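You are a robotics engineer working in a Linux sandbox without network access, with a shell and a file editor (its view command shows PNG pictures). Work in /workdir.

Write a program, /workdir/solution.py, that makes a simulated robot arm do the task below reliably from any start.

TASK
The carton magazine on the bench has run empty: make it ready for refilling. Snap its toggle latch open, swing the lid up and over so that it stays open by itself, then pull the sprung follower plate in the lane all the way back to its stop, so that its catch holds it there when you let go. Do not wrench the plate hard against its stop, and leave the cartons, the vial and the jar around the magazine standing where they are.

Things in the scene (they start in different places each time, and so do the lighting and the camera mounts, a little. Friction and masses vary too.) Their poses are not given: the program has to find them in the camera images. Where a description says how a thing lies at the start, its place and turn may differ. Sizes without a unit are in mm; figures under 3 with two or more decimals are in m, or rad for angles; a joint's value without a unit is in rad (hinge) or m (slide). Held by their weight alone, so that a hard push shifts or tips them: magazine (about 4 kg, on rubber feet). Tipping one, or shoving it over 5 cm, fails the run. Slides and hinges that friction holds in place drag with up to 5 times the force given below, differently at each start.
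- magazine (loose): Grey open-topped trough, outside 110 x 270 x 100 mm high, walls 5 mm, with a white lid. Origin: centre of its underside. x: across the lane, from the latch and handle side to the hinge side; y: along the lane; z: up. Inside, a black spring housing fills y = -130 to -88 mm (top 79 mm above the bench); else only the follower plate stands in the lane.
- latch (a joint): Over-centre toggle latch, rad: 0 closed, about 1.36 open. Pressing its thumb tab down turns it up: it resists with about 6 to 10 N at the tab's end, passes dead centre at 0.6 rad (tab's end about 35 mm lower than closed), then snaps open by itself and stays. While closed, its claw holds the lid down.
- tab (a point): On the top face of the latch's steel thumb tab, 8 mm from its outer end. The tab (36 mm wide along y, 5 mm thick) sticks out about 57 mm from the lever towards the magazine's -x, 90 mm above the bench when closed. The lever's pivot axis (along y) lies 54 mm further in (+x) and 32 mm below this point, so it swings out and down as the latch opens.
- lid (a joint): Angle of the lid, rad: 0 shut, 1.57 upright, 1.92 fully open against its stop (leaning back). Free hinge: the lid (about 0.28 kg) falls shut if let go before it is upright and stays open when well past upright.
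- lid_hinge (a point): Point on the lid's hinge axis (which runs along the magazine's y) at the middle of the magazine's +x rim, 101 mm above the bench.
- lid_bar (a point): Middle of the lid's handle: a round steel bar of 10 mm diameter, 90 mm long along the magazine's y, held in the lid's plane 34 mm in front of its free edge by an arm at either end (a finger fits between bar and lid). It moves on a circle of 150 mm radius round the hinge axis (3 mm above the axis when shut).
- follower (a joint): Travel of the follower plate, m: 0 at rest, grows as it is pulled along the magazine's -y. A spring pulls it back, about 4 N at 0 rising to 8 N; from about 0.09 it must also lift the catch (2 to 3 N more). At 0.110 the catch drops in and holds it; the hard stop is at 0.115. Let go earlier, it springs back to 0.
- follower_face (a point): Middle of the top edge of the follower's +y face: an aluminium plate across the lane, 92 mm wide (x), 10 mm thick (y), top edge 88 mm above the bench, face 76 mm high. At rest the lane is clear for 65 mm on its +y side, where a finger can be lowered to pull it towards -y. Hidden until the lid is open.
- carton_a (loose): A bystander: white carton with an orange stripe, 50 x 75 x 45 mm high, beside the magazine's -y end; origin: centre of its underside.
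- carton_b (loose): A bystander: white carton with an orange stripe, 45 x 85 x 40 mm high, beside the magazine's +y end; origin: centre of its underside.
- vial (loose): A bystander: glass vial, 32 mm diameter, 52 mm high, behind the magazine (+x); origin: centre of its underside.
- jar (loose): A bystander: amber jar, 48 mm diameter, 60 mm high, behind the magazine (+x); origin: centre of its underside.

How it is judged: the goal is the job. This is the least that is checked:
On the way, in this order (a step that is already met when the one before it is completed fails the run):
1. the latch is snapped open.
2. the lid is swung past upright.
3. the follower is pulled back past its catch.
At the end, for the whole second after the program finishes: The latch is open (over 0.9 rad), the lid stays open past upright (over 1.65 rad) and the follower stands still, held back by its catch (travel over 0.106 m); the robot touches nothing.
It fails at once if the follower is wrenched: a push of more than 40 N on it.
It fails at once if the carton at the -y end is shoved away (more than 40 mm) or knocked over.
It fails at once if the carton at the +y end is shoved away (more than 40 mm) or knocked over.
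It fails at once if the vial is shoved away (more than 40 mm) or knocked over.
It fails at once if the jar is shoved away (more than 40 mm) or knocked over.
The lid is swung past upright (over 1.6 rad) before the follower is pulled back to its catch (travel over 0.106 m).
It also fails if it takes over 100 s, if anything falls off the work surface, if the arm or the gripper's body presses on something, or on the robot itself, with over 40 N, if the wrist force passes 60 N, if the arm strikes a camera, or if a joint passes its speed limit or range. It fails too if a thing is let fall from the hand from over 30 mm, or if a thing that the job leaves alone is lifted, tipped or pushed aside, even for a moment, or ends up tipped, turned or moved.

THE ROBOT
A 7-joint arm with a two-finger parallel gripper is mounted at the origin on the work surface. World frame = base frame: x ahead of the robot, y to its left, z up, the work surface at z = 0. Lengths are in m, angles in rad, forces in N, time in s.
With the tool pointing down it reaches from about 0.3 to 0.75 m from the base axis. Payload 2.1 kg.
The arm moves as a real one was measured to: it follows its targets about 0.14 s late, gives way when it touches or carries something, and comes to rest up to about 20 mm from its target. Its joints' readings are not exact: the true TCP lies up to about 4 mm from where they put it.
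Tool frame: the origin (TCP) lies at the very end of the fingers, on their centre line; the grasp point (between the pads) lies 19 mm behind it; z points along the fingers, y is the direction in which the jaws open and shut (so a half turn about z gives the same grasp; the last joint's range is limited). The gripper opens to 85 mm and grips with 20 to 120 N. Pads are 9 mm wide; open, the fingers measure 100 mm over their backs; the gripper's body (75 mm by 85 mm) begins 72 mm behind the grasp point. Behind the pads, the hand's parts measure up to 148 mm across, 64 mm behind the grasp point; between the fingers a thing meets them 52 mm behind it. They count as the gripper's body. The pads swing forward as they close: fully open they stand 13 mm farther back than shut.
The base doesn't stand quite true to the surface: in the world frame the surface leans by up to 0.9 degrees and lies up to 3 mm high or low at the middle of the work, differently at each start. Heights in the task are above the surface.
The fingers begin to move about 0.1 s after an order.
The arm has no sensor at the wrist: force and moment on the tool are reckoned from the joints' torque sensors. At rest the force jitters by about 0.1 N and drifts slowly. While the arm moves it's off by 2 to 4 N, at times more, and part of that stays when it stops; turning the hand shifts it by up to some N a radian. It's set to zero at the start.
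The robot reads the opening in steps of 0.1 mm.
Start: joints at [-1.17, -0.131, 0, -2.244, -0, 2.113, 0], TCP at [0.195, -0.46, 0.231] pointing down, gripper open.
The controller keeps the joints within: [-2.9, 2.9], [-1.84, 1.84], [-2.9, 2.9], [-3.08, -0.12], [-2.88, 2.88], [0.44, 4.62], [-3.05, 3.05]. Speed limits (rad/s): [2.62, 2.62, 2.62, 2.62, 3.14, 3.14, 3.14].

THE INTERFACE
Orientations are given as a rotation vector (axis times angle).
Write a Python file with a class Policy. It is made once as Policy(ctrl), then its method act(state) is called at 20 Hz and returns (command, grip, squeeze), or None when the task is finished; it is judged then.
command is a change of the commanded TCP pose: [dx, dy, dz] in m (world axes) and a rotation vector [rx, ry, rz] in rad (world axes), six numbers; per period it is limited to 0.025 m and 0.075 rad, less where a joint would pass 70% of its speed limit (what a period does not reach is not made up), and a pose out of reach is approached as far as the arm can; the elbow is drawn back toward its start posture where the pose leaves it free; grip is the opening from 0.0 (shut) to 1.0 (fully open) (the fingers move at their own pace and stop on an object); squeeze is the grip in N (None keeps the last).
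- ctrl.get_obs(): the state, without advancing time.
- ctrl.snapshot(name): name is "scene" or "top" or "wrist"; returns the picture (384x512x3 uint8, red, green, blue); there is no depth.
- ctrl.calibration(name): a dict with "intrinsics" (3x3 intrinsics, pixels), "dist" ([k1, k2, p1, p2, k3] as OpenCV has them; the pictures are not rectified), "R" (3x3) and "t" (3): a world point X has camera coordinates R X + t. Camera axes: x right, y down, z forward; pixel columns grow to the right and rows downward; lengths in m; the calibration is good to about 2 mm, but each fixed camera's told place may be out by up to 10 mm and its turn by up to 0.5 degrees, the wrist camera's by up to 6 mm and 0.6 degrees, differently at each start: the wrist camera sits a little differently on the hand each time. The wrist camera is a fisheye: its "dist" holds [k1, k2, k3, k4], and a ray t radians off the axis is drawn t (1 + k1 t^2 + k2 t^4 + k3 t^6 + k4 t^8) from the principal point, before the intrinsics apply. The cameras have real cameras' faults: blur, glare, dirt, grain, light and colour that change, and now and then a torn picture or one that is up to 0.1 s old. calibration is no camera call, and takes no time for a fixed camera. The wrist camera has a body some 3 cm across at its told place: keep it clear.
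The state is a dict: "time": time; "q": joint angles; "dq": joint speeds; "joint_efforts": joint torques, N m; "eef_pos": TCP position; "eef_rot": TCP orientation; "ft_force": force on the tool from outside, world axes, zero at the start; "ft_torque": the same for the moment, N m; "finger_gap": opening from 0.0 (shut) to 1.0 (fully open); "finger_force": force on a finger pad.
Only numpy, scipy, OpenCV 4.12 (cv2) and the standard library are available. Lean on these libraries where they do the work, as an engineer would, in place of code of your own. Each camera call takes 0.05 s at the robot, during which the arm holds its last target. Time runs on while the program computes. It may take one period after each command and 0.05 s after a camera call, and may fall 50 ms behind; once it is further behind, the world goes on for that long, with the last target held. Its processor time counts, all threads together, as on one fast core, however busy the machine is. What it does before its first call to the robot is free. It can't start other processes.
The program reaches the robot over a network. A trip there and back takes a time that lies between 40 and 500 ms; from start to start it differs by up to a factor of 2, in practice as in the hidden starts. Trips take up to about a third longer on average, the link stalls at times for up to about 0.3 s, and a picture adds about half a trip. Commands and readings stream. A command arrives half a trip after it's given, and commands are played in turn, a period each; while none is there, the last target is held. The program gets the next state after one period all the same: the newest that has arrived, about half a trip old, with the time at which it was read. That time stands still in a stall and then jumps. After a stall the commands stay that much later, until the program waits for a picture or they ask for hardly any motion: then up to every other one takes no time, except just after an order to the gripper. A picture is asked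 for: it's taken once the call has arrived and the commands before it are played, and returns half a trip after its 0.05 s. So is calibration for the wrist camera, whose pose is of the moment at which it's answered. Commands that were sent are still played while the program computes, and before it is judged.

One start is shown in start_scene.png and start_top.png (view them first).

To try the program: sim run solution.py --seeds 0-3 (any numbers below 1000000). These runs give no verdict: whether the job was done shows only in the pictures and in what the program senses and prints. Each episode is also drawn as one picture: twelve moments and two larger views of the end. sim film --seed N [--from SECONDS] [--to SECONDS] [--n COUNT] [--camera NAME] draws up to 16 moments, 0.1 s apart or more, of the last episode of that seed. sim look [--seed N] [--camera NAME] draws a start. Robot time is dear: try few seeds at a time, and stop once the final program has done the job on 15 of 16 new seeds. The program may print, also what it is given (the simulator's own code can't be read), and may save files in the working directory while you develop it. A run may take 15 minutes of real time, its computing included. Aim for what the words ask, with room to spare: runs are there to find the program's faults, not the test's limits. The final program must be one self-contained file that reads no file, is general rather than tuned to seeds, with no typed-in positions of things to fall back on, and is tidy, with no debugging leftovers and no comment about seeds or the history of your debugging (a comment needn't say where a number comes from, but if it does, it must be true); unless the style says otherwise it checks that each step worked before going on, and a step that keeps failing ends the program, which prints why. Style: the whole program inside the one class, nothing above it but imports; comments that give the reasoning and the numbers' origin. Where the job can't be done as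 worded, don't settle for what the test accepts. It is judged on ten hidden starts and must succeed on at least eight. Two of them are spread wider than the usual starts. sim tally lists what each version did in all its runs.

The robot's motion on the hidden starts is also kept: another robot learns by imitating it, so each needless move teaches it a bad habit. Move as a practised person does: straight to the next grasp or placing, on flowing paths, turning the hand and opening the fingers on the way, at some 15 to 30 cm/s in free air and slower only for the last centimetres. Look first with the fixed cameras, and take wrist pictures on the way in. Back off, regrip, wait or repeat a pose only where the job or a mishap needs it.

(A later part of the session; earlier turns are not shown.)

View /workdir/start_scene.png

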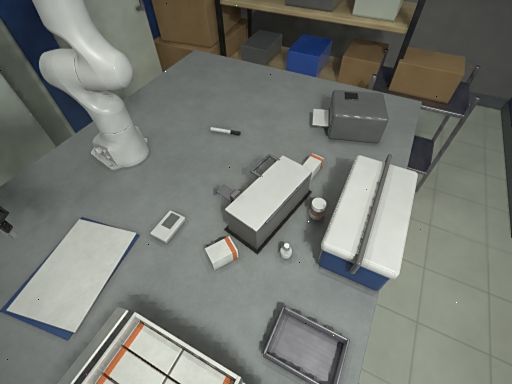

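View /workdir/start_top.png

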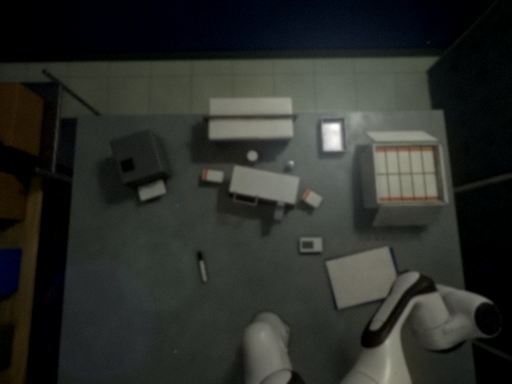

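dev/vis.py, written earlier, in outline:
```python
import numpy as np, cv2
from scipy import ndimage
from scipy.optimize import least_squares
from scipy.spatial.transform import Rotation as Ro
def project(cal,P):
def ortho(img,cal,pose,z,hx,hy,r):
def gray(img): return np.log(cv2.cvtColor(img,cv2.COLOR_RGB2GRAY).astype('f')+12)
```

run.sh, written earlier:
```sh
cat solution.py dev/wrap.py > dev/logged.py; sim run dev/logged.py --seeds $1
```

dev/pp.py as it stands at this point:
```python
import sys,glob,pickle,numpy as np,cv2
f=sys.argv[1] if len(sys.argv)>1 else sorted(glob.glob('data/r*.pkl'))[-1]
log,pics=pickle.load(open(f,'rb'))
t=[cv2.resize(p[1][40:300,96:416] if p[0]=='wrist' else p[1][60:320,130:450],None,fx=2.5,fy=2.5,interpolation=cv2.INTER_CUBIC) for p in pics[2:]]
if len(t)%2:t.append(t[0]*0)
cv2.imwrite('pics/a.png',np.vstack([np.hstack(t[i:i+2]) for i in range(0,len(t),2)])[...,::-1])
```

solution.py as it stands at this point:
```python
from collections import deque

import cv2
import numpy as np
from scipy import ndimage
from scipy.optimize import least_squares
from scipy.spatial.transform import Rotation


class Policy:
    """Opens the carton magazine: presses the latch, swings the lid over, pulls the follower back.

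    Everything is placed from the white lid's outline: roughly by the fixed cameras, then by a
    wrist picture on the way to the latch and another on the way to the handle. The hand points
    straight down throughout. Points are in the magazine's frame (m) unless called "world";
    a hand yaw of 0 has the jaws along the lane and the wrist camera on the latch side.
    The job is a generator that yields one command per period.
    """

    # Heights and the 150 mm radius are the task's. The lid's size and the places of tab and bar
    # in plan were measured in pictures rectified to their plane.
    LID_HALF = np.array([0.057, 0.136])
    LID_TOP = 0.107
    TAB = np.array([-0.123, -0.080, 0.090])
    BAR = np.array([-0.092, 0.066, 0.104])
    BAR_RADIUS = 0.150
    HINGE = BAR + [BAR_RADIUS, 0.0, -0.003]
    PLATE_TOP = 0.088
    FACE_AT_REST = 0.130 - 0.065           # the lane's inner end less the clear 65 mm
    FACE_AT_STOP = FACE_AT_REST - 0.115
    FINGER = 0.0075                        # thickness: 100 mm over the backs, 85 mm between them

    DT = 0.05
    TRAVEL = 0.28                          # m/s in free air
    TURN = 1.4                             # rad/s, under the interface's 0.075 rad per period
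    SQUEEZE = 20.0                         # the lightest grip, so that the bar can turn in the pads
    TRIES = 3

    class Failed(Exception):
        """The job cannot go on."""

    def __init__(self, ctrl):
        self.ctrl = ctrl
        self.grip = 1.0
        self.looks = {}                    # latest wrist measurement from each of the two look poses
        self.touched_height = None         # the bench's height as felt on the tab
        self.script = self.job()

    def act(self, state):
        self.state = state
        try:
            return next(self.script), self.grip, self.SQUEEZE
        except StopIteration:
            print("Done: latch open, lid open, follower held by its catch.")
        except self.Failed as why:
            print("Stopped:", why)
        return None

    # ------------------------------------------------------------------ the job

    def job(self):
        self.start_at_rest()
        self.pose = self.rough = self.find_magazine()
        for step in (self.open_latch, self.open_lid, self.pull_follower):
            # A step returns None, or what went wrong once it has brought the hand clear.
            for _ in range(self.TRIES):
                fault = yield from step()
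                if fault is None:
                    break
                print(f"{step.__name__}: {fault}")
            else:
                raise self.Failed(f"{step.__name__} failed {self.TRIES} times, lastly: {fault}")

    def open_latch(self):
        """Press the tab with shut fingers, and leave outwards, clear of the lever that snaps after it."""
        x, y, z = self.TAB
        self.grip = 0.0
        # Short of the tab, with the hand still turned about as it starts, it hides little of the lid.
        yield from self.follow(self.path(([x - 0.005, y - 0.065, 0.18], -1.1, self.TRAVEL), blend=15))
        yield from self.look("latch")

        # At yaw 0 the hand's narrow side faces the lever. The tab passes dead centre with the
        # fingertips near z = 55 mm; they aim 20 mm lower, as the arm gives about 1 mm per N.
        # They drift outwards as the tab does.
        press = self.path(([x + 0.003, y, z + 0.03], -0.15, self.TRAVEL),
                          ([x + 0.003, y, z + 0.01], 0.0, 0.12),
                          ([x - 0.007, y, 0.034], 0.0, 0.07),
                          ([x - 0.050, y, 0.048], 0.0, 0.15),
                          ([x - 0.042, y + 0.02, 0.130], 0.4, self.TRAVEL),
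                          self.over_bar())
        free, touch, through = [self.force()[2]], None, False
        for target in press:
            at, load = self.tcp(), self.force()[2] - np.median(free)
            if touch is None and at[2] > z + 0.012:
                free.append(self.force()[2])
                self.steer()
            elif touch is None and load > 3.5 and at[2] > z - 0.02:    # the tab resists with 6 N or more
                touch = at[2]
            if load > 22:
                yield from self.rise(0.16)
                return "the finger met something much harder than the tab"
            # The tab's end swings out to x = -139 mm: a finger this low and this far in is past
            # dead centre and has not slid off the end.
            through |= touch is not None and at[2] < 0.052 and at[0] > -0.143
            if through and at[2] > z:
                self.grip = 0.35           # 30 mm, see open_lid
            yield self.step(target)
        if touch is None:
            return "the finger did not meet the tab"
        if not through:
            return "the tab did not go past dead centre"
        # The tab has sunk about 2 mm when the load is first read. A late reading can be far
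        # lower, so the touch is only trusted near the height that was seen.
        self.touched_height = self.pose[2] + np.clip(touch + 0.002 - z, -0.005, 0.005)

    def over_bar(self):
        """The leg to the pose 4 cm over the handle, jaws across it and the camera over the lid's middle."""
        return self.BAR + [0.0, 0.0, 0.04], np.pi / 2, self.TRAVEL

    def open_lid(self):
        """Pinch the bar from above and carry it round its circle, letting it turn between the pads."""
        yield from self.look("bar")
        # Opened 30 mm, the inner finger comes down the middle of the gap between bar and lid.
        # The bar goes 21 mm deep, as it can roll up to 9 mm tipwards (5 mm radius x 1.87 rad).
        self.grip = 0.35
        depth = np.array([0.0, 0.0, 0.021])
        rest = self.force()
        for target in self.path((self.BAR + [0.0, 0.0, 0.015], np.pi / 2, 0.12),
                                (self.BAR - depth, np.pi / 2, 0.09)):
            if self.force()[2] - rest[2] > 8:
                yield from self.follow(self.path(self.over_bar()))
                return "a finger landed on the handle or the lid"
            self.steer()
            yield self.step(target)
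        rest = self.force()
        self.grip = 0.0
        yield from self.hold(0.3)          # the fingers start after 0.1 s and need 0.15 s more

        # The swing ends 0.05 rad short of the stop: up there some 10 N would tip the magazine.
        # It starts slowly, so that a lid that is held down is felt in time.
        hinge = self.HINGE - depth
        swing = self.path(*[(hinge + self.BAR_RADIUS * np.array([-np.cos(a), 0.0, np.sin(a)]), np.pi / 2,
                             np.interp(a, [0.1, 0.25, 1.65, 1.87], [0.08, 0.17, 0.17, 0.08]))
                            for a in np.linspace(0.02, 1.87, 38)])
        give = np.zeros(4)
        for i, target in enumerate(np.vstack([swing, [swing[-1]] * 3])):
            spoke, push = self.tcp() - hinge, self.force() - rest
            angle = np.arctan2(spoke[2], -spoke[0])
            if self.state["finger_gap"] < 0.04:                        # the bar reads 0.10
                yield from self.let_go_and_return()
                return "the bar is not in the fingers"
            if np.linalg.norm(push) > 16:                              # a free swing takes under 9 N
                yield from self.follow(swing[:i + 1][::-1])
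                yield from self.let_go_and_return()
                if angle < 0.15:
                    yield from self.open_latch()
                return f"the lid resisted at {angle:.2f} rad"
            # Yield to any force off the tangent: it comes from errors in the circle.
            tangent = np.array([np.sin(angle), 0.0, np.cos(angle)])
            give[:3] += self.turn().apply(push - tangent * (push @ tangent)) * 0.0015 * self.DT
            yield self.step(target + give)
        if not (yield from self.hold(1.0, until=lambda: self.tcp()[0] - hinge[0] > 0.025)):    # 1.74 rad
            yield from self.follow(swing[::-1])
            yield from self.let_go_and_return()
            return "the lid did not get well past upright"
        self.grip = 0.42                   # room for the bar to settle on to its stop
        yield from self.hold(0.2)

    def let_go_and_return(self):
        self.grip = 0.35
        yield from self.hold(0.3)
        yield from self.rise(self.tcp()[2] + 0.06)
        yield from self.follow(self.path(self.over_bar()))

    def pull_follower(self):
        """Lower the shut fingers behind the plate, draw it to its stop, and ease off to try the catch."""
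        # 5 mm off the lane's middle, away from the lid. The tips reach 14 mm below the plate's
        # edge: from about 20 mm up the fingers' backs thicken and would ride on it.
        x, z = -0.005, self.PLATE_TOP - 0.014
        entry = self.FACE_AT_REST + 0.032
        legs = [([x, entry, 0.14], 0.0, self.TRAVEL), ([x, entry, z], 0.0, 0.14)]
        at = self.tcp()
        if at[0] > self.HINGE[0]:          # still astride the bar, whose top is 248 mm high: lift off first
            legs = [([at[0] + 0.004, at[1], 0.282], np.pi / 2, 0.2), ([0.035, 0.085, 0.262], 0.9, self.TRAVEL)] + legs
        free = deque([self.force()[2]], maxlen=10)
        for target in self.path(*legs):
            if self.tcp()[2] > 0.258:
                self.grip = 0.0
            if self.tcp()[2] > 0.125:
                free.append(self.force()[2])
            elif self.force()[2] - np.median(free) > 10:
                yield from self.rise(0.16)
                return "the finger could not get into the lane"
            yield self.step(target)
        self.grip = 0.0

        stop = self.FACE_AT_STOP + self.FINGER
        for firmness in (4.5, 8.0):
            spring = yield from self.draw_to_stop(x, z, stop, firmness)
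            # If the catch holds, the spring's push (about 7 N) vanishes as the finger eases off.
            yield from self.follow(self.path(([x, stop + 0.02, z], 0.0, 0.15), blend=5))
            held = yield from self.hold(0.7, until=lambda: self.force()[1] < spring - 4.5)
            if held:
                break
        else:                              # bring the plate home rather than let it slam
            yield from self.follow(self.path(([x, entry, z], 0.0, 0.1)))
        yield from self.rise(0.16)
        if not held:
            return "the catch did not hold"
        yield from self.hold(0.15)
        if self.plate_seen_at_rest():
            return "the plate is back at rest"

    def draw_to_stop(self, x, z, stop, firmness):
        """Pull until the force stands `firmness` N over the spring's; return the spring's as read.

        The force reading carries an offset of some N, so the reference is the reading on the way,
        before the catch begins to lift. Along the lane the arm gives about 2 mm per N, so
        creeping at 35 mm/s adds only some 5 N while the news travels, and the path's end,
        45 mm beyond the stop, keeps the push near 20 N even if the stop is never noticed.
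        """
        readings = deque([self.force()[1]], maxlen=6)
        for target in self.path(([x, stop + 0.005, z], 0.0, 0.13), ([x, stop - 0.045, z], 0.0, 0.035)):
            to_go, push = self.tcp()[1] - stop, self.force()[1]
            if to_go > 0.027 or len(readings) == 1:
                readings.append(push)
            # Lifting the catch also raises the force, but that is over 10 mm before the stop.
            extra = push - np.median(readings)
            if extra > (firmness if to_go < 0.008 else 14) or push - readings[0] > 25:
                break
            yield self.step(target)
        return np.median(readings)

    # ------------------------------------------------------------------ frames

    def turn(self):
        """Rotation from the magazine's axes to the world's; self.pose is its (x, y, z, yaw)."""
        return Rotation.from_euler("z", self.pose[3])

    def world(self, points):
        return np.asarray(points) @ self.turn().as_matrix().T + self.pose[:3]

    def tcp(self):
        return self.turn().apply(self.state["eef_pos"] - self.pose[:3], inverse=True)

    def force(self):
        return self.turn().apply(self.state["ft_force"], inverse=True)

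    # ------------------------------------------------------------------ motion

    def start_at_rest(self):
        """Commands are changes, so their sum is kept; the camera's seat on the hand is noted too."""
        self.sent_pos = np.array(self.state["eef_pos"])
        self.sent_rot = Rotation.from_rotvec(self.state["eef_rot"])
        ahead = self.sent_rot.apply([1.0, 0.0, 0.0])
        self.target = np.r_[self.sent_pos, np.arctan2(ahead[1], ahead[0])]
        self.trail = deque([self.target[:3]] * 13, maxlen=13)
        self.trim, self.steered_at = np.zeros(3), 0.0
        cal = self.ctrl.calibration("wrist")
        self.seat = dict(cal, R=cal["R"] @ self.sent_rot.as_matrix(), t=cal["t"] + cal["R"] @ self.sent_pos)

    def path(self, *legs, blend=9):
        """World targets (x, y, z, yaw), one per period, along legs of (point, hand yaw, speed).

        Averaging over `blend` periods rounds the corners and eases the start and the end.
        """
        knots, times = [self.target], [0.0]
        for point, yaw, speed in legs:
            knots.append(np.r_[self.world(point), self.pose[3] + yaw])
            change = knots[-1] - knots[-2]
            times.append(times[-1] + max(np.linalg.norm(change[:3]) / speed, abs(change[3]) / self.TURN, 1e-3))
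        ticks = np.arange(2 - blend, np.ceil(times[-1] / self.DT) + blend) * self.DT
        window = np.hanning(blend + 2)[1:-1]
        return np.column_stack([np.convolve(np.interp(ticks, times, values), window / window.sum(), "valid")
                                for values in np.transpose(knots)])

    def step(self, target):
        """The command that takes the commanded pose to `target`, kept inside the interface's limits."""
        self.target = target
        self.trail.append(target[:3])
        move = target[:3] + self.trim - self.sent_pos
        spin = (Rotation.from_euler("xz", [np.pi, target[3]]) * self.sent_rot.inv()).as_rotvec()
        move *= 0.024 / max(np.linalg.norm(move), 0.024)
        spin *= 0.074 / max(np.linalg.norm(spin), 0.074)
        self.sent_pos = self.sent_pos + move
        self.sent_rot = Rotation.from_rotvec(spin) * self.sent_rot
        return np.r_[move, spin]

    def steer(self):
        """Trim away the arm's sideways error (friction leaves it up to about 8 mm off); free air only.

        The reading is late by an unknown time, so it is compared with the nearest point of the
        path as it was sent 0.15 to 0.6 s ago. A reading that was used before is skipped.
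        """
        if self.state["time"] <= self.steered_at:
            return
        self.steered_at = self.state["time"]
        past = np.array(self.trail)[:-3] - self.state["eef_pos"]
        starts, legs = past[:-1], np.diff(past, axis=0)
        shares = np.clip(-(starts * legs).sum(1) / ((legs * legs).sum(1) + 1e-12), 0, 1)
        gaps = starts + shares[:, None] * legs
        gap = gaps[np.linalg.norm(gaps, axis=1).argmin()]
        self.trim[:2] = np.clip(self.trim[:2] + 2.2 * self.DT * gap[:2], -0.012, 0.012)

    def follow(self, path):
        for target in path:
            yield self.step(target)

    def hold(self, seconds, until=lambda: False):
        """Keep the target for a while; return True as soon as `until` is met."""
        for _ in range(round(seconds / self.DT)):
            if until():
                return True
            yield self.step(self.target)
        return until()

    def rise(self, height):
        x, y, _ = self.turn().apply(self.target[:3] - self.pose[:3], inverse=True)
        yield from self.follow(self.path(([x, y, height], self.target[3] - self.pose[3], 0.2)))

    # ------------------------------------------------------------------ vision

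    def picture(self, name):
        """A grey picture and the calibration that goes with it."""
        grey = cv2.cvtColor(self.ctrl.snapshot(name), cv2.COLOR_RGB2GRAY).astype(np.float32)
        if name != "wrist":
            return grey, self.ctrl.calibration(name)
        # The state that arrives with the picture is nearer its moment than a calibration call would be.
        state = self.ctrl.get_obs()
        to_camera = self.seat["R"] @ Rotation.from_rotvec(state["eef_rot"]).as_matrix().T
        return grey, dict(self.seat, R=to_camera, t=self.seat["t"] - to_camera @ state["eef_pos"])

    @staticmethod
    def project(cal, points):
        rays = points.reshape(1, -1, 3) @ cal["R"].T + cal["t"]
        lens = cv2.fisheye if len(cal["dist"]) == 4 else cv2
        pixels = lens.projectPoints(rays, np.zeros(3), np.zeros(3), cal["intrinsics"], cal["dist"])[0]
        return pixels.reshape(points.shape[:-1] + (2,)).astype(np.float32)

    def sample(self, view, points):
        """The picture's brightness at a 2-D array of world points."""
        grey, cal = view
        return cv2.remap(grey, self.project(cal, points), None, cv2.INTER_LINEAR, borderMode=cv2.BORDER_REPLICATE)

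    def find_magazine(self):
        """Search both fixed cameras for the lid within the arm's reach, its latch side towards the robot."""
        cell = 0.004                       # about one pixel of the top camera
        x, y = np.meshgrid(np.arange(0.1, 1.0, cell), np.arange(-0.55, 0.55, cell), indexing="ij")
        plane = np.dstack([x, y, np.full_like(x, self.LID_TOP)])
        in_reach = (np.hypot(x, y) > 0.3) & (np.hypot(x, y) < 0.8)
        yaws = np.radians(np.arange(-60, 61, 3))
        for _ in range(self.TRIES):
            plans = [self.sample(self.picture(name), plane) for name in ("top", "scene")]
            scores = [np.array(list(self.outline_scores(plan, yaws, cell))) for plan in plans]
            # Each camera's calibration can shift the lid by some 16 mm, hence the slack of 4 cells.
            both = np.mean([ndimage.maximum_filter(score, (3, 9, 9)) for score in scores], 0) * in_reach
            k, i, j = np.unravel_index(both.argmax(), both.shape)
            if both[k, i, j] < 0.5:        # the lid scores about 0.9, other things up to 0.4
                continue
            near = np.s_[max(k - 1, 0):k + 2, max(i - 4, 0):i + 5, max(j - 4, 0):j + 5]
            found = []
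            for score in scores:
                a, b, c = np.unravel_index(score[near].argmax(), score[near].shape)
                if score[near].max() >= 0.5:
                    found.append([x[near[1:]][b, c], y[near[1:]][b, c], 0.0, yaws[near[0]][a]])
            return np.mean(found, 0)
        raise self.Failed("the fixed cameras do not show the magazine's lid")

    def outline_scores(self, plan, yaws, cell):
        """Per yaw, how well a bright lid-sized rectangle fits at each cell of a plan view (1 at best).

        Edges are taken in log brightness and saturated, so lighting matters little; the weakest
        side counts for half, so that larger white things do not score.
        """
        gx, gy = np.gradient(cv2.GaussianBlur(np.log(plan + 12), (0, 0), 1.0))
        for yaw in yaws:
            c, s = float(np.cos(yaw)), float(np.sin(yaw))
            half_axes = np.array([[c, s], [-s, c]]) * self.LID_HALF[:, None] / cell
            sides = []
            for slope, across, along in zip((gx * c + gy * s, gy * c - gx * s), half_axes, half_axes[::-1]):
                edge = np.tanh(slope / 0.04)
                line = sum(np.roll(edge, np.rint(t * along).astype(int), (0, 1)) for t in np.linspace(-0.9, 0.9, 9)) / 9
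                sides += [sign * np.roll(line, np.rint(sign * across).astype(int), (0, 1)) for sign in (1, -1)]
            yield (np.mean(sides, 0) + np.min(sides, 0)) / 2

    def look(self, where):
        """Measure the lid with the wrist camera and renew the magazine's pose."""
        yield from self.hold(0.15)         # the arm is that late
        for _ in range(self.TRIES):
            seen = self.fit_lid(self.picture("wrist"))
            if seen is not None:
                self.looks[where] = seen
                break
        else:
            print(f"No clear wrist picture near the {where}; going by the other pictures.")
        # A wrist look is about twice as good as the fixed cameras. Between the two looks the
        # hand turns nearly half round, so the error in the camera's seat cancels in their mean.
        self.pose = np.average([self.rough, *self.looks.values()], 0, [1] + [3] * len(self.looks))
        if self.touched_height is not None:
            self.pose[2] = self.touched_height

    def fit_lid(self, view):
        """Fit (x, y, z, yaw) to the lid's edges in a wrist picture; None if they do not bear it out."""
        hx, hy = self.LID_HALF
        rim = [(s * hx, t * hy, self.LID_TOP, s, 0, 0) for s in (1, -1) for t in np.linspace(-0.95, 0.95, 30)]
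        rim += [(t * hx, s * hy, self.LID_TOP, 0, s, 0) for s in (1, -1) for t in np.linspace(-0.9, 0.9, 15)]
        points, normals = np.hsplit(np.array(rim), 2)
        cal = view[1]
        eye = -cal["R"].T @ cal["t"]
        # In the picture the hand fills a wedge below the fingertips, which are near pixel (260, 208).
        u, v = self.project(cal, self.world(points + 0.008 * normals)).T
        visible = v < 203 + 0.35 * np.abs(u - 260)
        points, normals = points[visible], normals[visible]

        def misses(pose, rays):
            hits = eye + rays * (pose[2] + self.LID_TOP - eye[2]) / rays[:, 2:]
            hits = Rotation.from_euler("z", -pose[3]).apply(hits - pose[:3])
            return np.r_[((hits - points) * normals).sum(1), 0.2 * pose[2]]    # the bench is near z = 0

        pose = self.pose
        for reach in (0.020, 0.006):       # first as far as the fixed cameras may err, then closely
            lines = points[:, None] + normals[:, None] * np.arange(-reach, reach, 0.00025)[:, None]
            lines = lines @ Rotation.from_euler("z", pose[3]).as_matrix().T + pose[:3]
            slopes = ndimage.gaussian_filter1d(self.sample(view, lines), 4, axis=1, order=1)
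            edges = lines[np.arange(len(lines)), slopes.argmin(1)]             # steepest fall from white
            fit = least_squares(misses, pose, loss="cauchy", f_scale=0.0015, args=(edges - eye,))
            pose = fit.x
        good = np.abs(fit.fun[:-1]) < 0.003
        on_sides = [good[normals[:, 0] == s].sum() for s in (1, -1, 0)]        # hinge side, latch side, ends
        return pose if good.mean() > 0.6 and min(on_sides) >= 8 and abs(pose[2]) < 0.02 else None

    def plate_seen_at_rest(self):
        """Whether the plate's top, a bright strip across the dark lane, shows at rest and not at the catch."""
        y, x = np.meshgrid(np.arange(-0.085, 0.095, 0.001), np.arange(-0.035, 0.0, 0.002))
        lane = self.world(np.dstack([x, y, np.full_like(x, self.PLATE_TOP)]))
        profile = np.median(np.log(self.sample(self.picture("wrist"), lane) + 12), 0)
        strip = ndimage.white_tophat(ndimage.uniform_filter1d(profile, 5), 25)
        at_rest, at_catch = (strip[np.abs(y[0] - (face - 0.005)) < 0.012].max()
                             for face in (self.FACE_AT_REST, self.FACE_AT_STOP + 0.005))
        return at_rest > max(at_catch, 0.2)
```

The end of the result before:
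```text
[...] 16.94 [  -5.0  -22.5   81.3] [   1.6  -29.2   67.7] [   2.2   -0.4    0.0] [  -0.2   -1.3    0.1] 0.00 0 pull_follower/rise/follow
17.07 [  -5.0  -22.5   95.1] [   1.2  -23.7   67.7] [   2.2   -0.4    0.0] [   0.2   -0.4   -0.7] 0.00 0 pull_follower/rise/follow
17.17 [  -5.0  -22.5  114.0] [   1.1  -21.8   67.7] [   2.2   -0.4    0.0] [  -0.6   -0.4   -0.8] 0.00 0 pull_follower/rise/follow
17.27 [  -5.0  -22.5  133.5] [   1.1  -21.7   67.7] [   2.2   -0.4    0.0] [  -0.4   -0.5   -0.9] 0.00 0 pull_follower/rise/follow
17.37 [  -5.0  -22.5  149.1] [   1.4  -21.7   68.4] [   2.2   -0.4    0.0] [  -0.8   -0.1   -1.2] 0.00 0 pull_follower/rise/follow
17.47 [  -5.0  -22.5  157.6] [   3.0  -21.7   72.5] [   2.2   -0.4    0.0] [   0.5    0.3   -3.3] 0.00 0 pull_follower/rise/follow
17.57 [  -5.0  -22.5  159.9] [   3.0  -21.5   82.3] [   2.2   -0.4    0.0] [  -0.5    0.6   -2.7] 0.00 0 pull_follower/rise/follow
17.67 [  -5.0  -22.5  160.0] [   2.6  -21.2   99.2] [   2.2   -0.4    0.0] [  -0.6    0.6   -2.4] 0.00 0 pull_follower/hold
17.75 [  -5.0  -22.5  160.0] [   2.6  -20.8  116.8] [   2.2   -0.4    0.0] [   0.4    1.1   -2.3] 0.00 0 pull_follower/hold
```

```bash
cd /workdir; python - <<'E'
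s=open('solution.py').read()
def rep(a,b):
    global s
    assert s.count(a)==1,a
    s=s.replace(a,b)
a=s.index("        press = self.path("); b=s.index("    def over_bar")
s=s[:a]+'''        press = self.path(([x + 0.003, y, z + 0.03], -0.15, self.TRAVEL),
                          ([x + 0.003, y, z + 0.01], 0.0, 0.12),
                          ([x - 0.007, y, 0.035], 0.0, 0.07),
                          ([x - 0.050, y, 0.055], 0.0, 0.15),
                          ([x - 0.042, y + 0.02, 0.130], 0.4, self.TRAVEL),
                          self.over_bar())
        free, touch, through, slid_off = [self.force()[2]], None, False, False
        for target in press:
            at, load = self.tcp(), self.force()[2] - np.median(free)
            if len(free) > 1 and self.aim()[1] > y + 0.02:
                self.grip = self.BAR_OPENING
            if touch is None and not through and at[2] > z + 0.012:
                free.append(self.force()[2])
                self.steer()
            elif touch is None and not through and load > 3.5:         # the tab resists with 6 N or more
                touch = at[2]
            if load > 22:
                yield from self.rise(0.16)
                return "the finger met something much harder than the tab"
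            # The tab's end swings out to x = -139 mm; farther out than that the finger is off it.
            slid_off |= not through and at[2] > 0.058 and at[0] < -0.145
            through |= at[2] < 0.052
            yield self.step(target)
        if touch is None:                  # gone from where it was felt before, it can only be open
            return "the finger did not meet the tab" if self.touched_height is None else None
        if self.touched_height is None:
            # The tab has sunk about 2 mm when the load is first read. A late reading can be far
            # lower, so the touch is only trusted near the height that was seen.
            self.touched_height = self.pose[2] + np.clip(touch + 0.002 - z, -0.005, 0.005)
        if slid_off or not through:
            return "the tab did not go past dead centre"

'''+s[b:]
rep("            if len(free) > 1 and self.aim()[1] > y + 0.02:","            if self.aim()[1] > y + 0.02:")
rep('''    FINGER = 0.0075 ''','''    BAR_OPENING = 0.35                     # 30 mm: the inner finger goes midway between bar and lid
    FINGER = 0.0075 ''')
rep('''        # Opened 30 mm, the inner finger comes down the middle of the gap between bar and lid.
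''','')
rep('''        self.grip = 0.35
        depth =''','''        depth =''')
rep("        self.grip = 0.35\n","        self.grip = self.BAR_OPENING\n")
rep('''            if np.linalg.norm(push) > 16:                              # a free swing takes under 9 N
''','''            if push @ tangent < -12 or np.linalg.norm(push) > 25:      # a free swing takes about 5 N
''')
rep('''            tangent = np.array([np.sin(angle), 0.0, np.cos(angle)])
''','')
rep('''            angle = np.arctan2(spoke[2], -spoke[0])
''','''            angle = np.arctan2(spoke[2], -spoke[0])
            tangent = np.array([np.sin(angle), 0.0, np.cos(angle)])
''')
rep('''The tips reach 14 mm below the plate's
        # edge: from about 20 mm up the fingers' backs thicken and would ride on it.
        x, z = -0.005, self.PLATE_TOP - 0.014''','''The tips aim 12 mm below the plate's
        # edge and sag some mm more: from about 20 mm up the fingers' backs thicken and would ride on it.
        x, z = -0.005, self.PLATE_TOP - 0.012''')
rep('''            if self.tcp()[2] > 0.258:
''','''            if self.aim()[0] < 0.05:       # clear of the bar
''')
rep('''            yield self.step(target)
        self.grip = 0.0

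''','''            yield self.step(target)

''')
rep("spring - 4.5)","spring - 6)")
rep('''    def force(self):''','''    def aim(self):
        return self.turn().apply(self.target[:3] - self.pose[:3], inverse=True)

    def force(self):''')
rep('''        x, y, _ = self.turn().apply(self.target[:3] - self.pose[:3], inverse=True)
''','''        x, y, _ = self.aim()
''')
open('solution.py','w').write(s)
E
cat > dev/summ.py <<'E'
import sys,glob,pickle; sys.path.insert(0,'.'); sys.path.insert(0,'dev')
from vis import *
import solution
np.set_printoptions(precision=1,suppress=True,linewidth=200)
fs=sorted(glob.glob('data/r*.pkl'))[-int(sys.argv[1]):]; t=[]
for f in fs:
    log,pics=pickle.load(open(f,'rb')); pose=log[-1][3]; L=Ro.from_euler('z',-pose[3]).apply
    P=np.array([L(l[0]['eef_pos']-pose[:3]) for l in log])*1e3; F=np.array([L(l[0]['ft_force']) for l in log]); N=np.array([l[5] for l in log])
    gap=np.array([l[0]['finger_gap'] for l in log]); ff=np.array([l[0]['finger_force'] for l in log])
    la=np.char.startswith(N,'open_latch'); i=np.argmax(np.where(la,F[:,2],-9)); j=np.argmin(np.where(la,P[:,2],999))
    li=np.char.startswith(N,'open_lid'); k=np.argmax(li&(P[:,2]<109)); g=np.argmax(li&(ff>15))
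    pu=np.char.startswith(N,'pull')&(P[:,2]<100); m=np.argmin(np.where(pu,P[:,1],999))
    if not pu.any(): print(f,'incomplete'); continue
    sw=ff>15; e=np.nonzero(sw)[0][-1]
    print(f[-10:-4],'tab',P[i],'%.1fN'%F[i,2],'low',P[j],'| bar pass x %.1f grasp'%P[k,0],P[g+3],'dF',(F[g+3]-F[g-4]),'swing max %.1f end'%np.linalg.norm(F[sw]-F[g-4],axis=1).max(),P[e],'| stop',P[m],'Fz %.1f'%np.median(F[pu,2]))
    p=pics[-1]; im=ortho(p[1],p[2],pose[[0,1,3]],.088+pose[2],.14,.15,.00075).copy(); cv2.putText(im,f[-10:-4],(5,360),0,.7,(255,0,0),2); cv2.line(im,(267,250),(267,270),(0,255,0),1); t.append(im)
while len(t)%4:t.append(t[0]*0)
cv2.imwrite('pics/a.png',np.vstack([np.hstack(t[i:i+4]) for i in range(0,len(t),4)])[...,::-1])
E
sh dev/run.sh 4-7; python dev/summ.py 4
```

View /workdir/pics/a.png

```text
seed 4: ran (19.88 s, 0.23 s of it while the program computed)
  peaks (forces smoothed over 0.04 s; joint_speed as a share of its limit): {'wrist_N': 16.23, 'joint_speed': 0.47}
  printed:
    Done: latch open, lid open, follower held by its catch.
    /workdir/data/r921717550.pkl
    [ 586.   -62.     0.  -235.6] {'latch': array([ 591.2,  -64.6,   -1.1, -214. ]), 'bar': array([ 592. ,  -69.6,   -4.9, -204. ])} 0.0041916310280702765
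seed 5: ran (19.0 s, 0.26 s of it while the program computed)
  peaks (forces smoothed over 0.04 s; joint_speed as a share of its limit): {'wrist_N': 13.48, 'joint_speed': 0.47}
  printed:
    Done: latch open, lid open, follower held by its catch.
    /workdir/data/r921717352.pkl
    [ 546.   -20.     0.  -104.7] {'latch': array([ 549.4,  -10.7,   -4.2, -138.6]), 'bar': array([ 545.2,  -26.3,   -8.7, -130.1])} -1.4881936836400999e-05
seed 6: ran (19.64 s, 0.25 s of it while the program computed)
  peaks (forces smoothed over 0.04 s; joint_speed as a share of its limit): {'wrist_N': 15.14, 'joint_speed': 0.45}
  printed:
    Done: latch open, lid open, follower held by its catch.
    /workdir/data/r921717502.pkl
    [540.  -52.    0.  209.4] {'latch': array([539.1, -54.3,   9.4, 182.7]), 'bar': array([537.7, -56.8,   0.3, 184.1])} 0.005918207038501017
seed 7: ran (19.84 s, 0.27 s of it while the program computed)
  peaks (forces smoothed over 0.04 s; joint_speed as a share of its limit): {'wrist_N': 16.01, 'joint_speed': 0.49}
  printed:
    Done: latch open, lid open, follower held by its catch.
    /workdir/data/r921717357.pkl
    [ 568.    30.     0.  -340.3] {'latch': array([ 567.2,   26.1,    6.4, -362.3]), 'bar': array([ 571.2,   22.1,   -2.6, -353.7])} 0.003557793627682249
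seed 4 drawn, picture: /workdir/pics/film_16_4.png
seed 5 drawn, picture: /workdir/pics/film_16_5.png
seed 6 drawn, picture: /workdir/pics/film_16_6.png
seed 7 drawn, picture: /workdir/pics/film_16_7.png
4 run
717352 tab [-124.   -75.5   85.1] 8.4N low [-143.   -77.6   33.9] | bar pass x -93.5 grasp [-92.1  67.4  82. ] dF [-1.  -0.5  0.5] swing max 7.6 end [ 99.4  70.1 228.4] | stop [  1.6 -42.1  69.9] Fz 0.6
717357 tab [-120.5  -78.4   88. ] 13.8N low [-141.4  -78.    37.9] | bar pass x -92.7 grasp [-92.7  65.5  82. ] dF [-1.2  0.   0.5] swing max 6.3 end [ 98.5  66.1 229.3] | stop [  3.3 -45.2  66.7] Fz -1.8
717502 tab [-123.7  -79.5   88. ] 9.1N low [-145.4  -81.5   39. ] | bar pass x -91.7 grasp [-92.1  67.6  82. ] dF [-2.9 -0.7  2.7] swing max 7.2 end [100.3  68.9 227.7] | stop [ -5.3 -42.7  73.8] Fz 0.3
717550 tab [-118.2  -76.6   89.8] 9.8N low [-143.4  -79.7   30.7] | bar pass x -93.0 grasp [-90.2  67.2  81.8] dF [ 0.5 -0.2 -1.2] swing max 7.3 end [101.6  69.4 227.2] | stop [  0.7 -43.7  72.2] Fz 1.1
```

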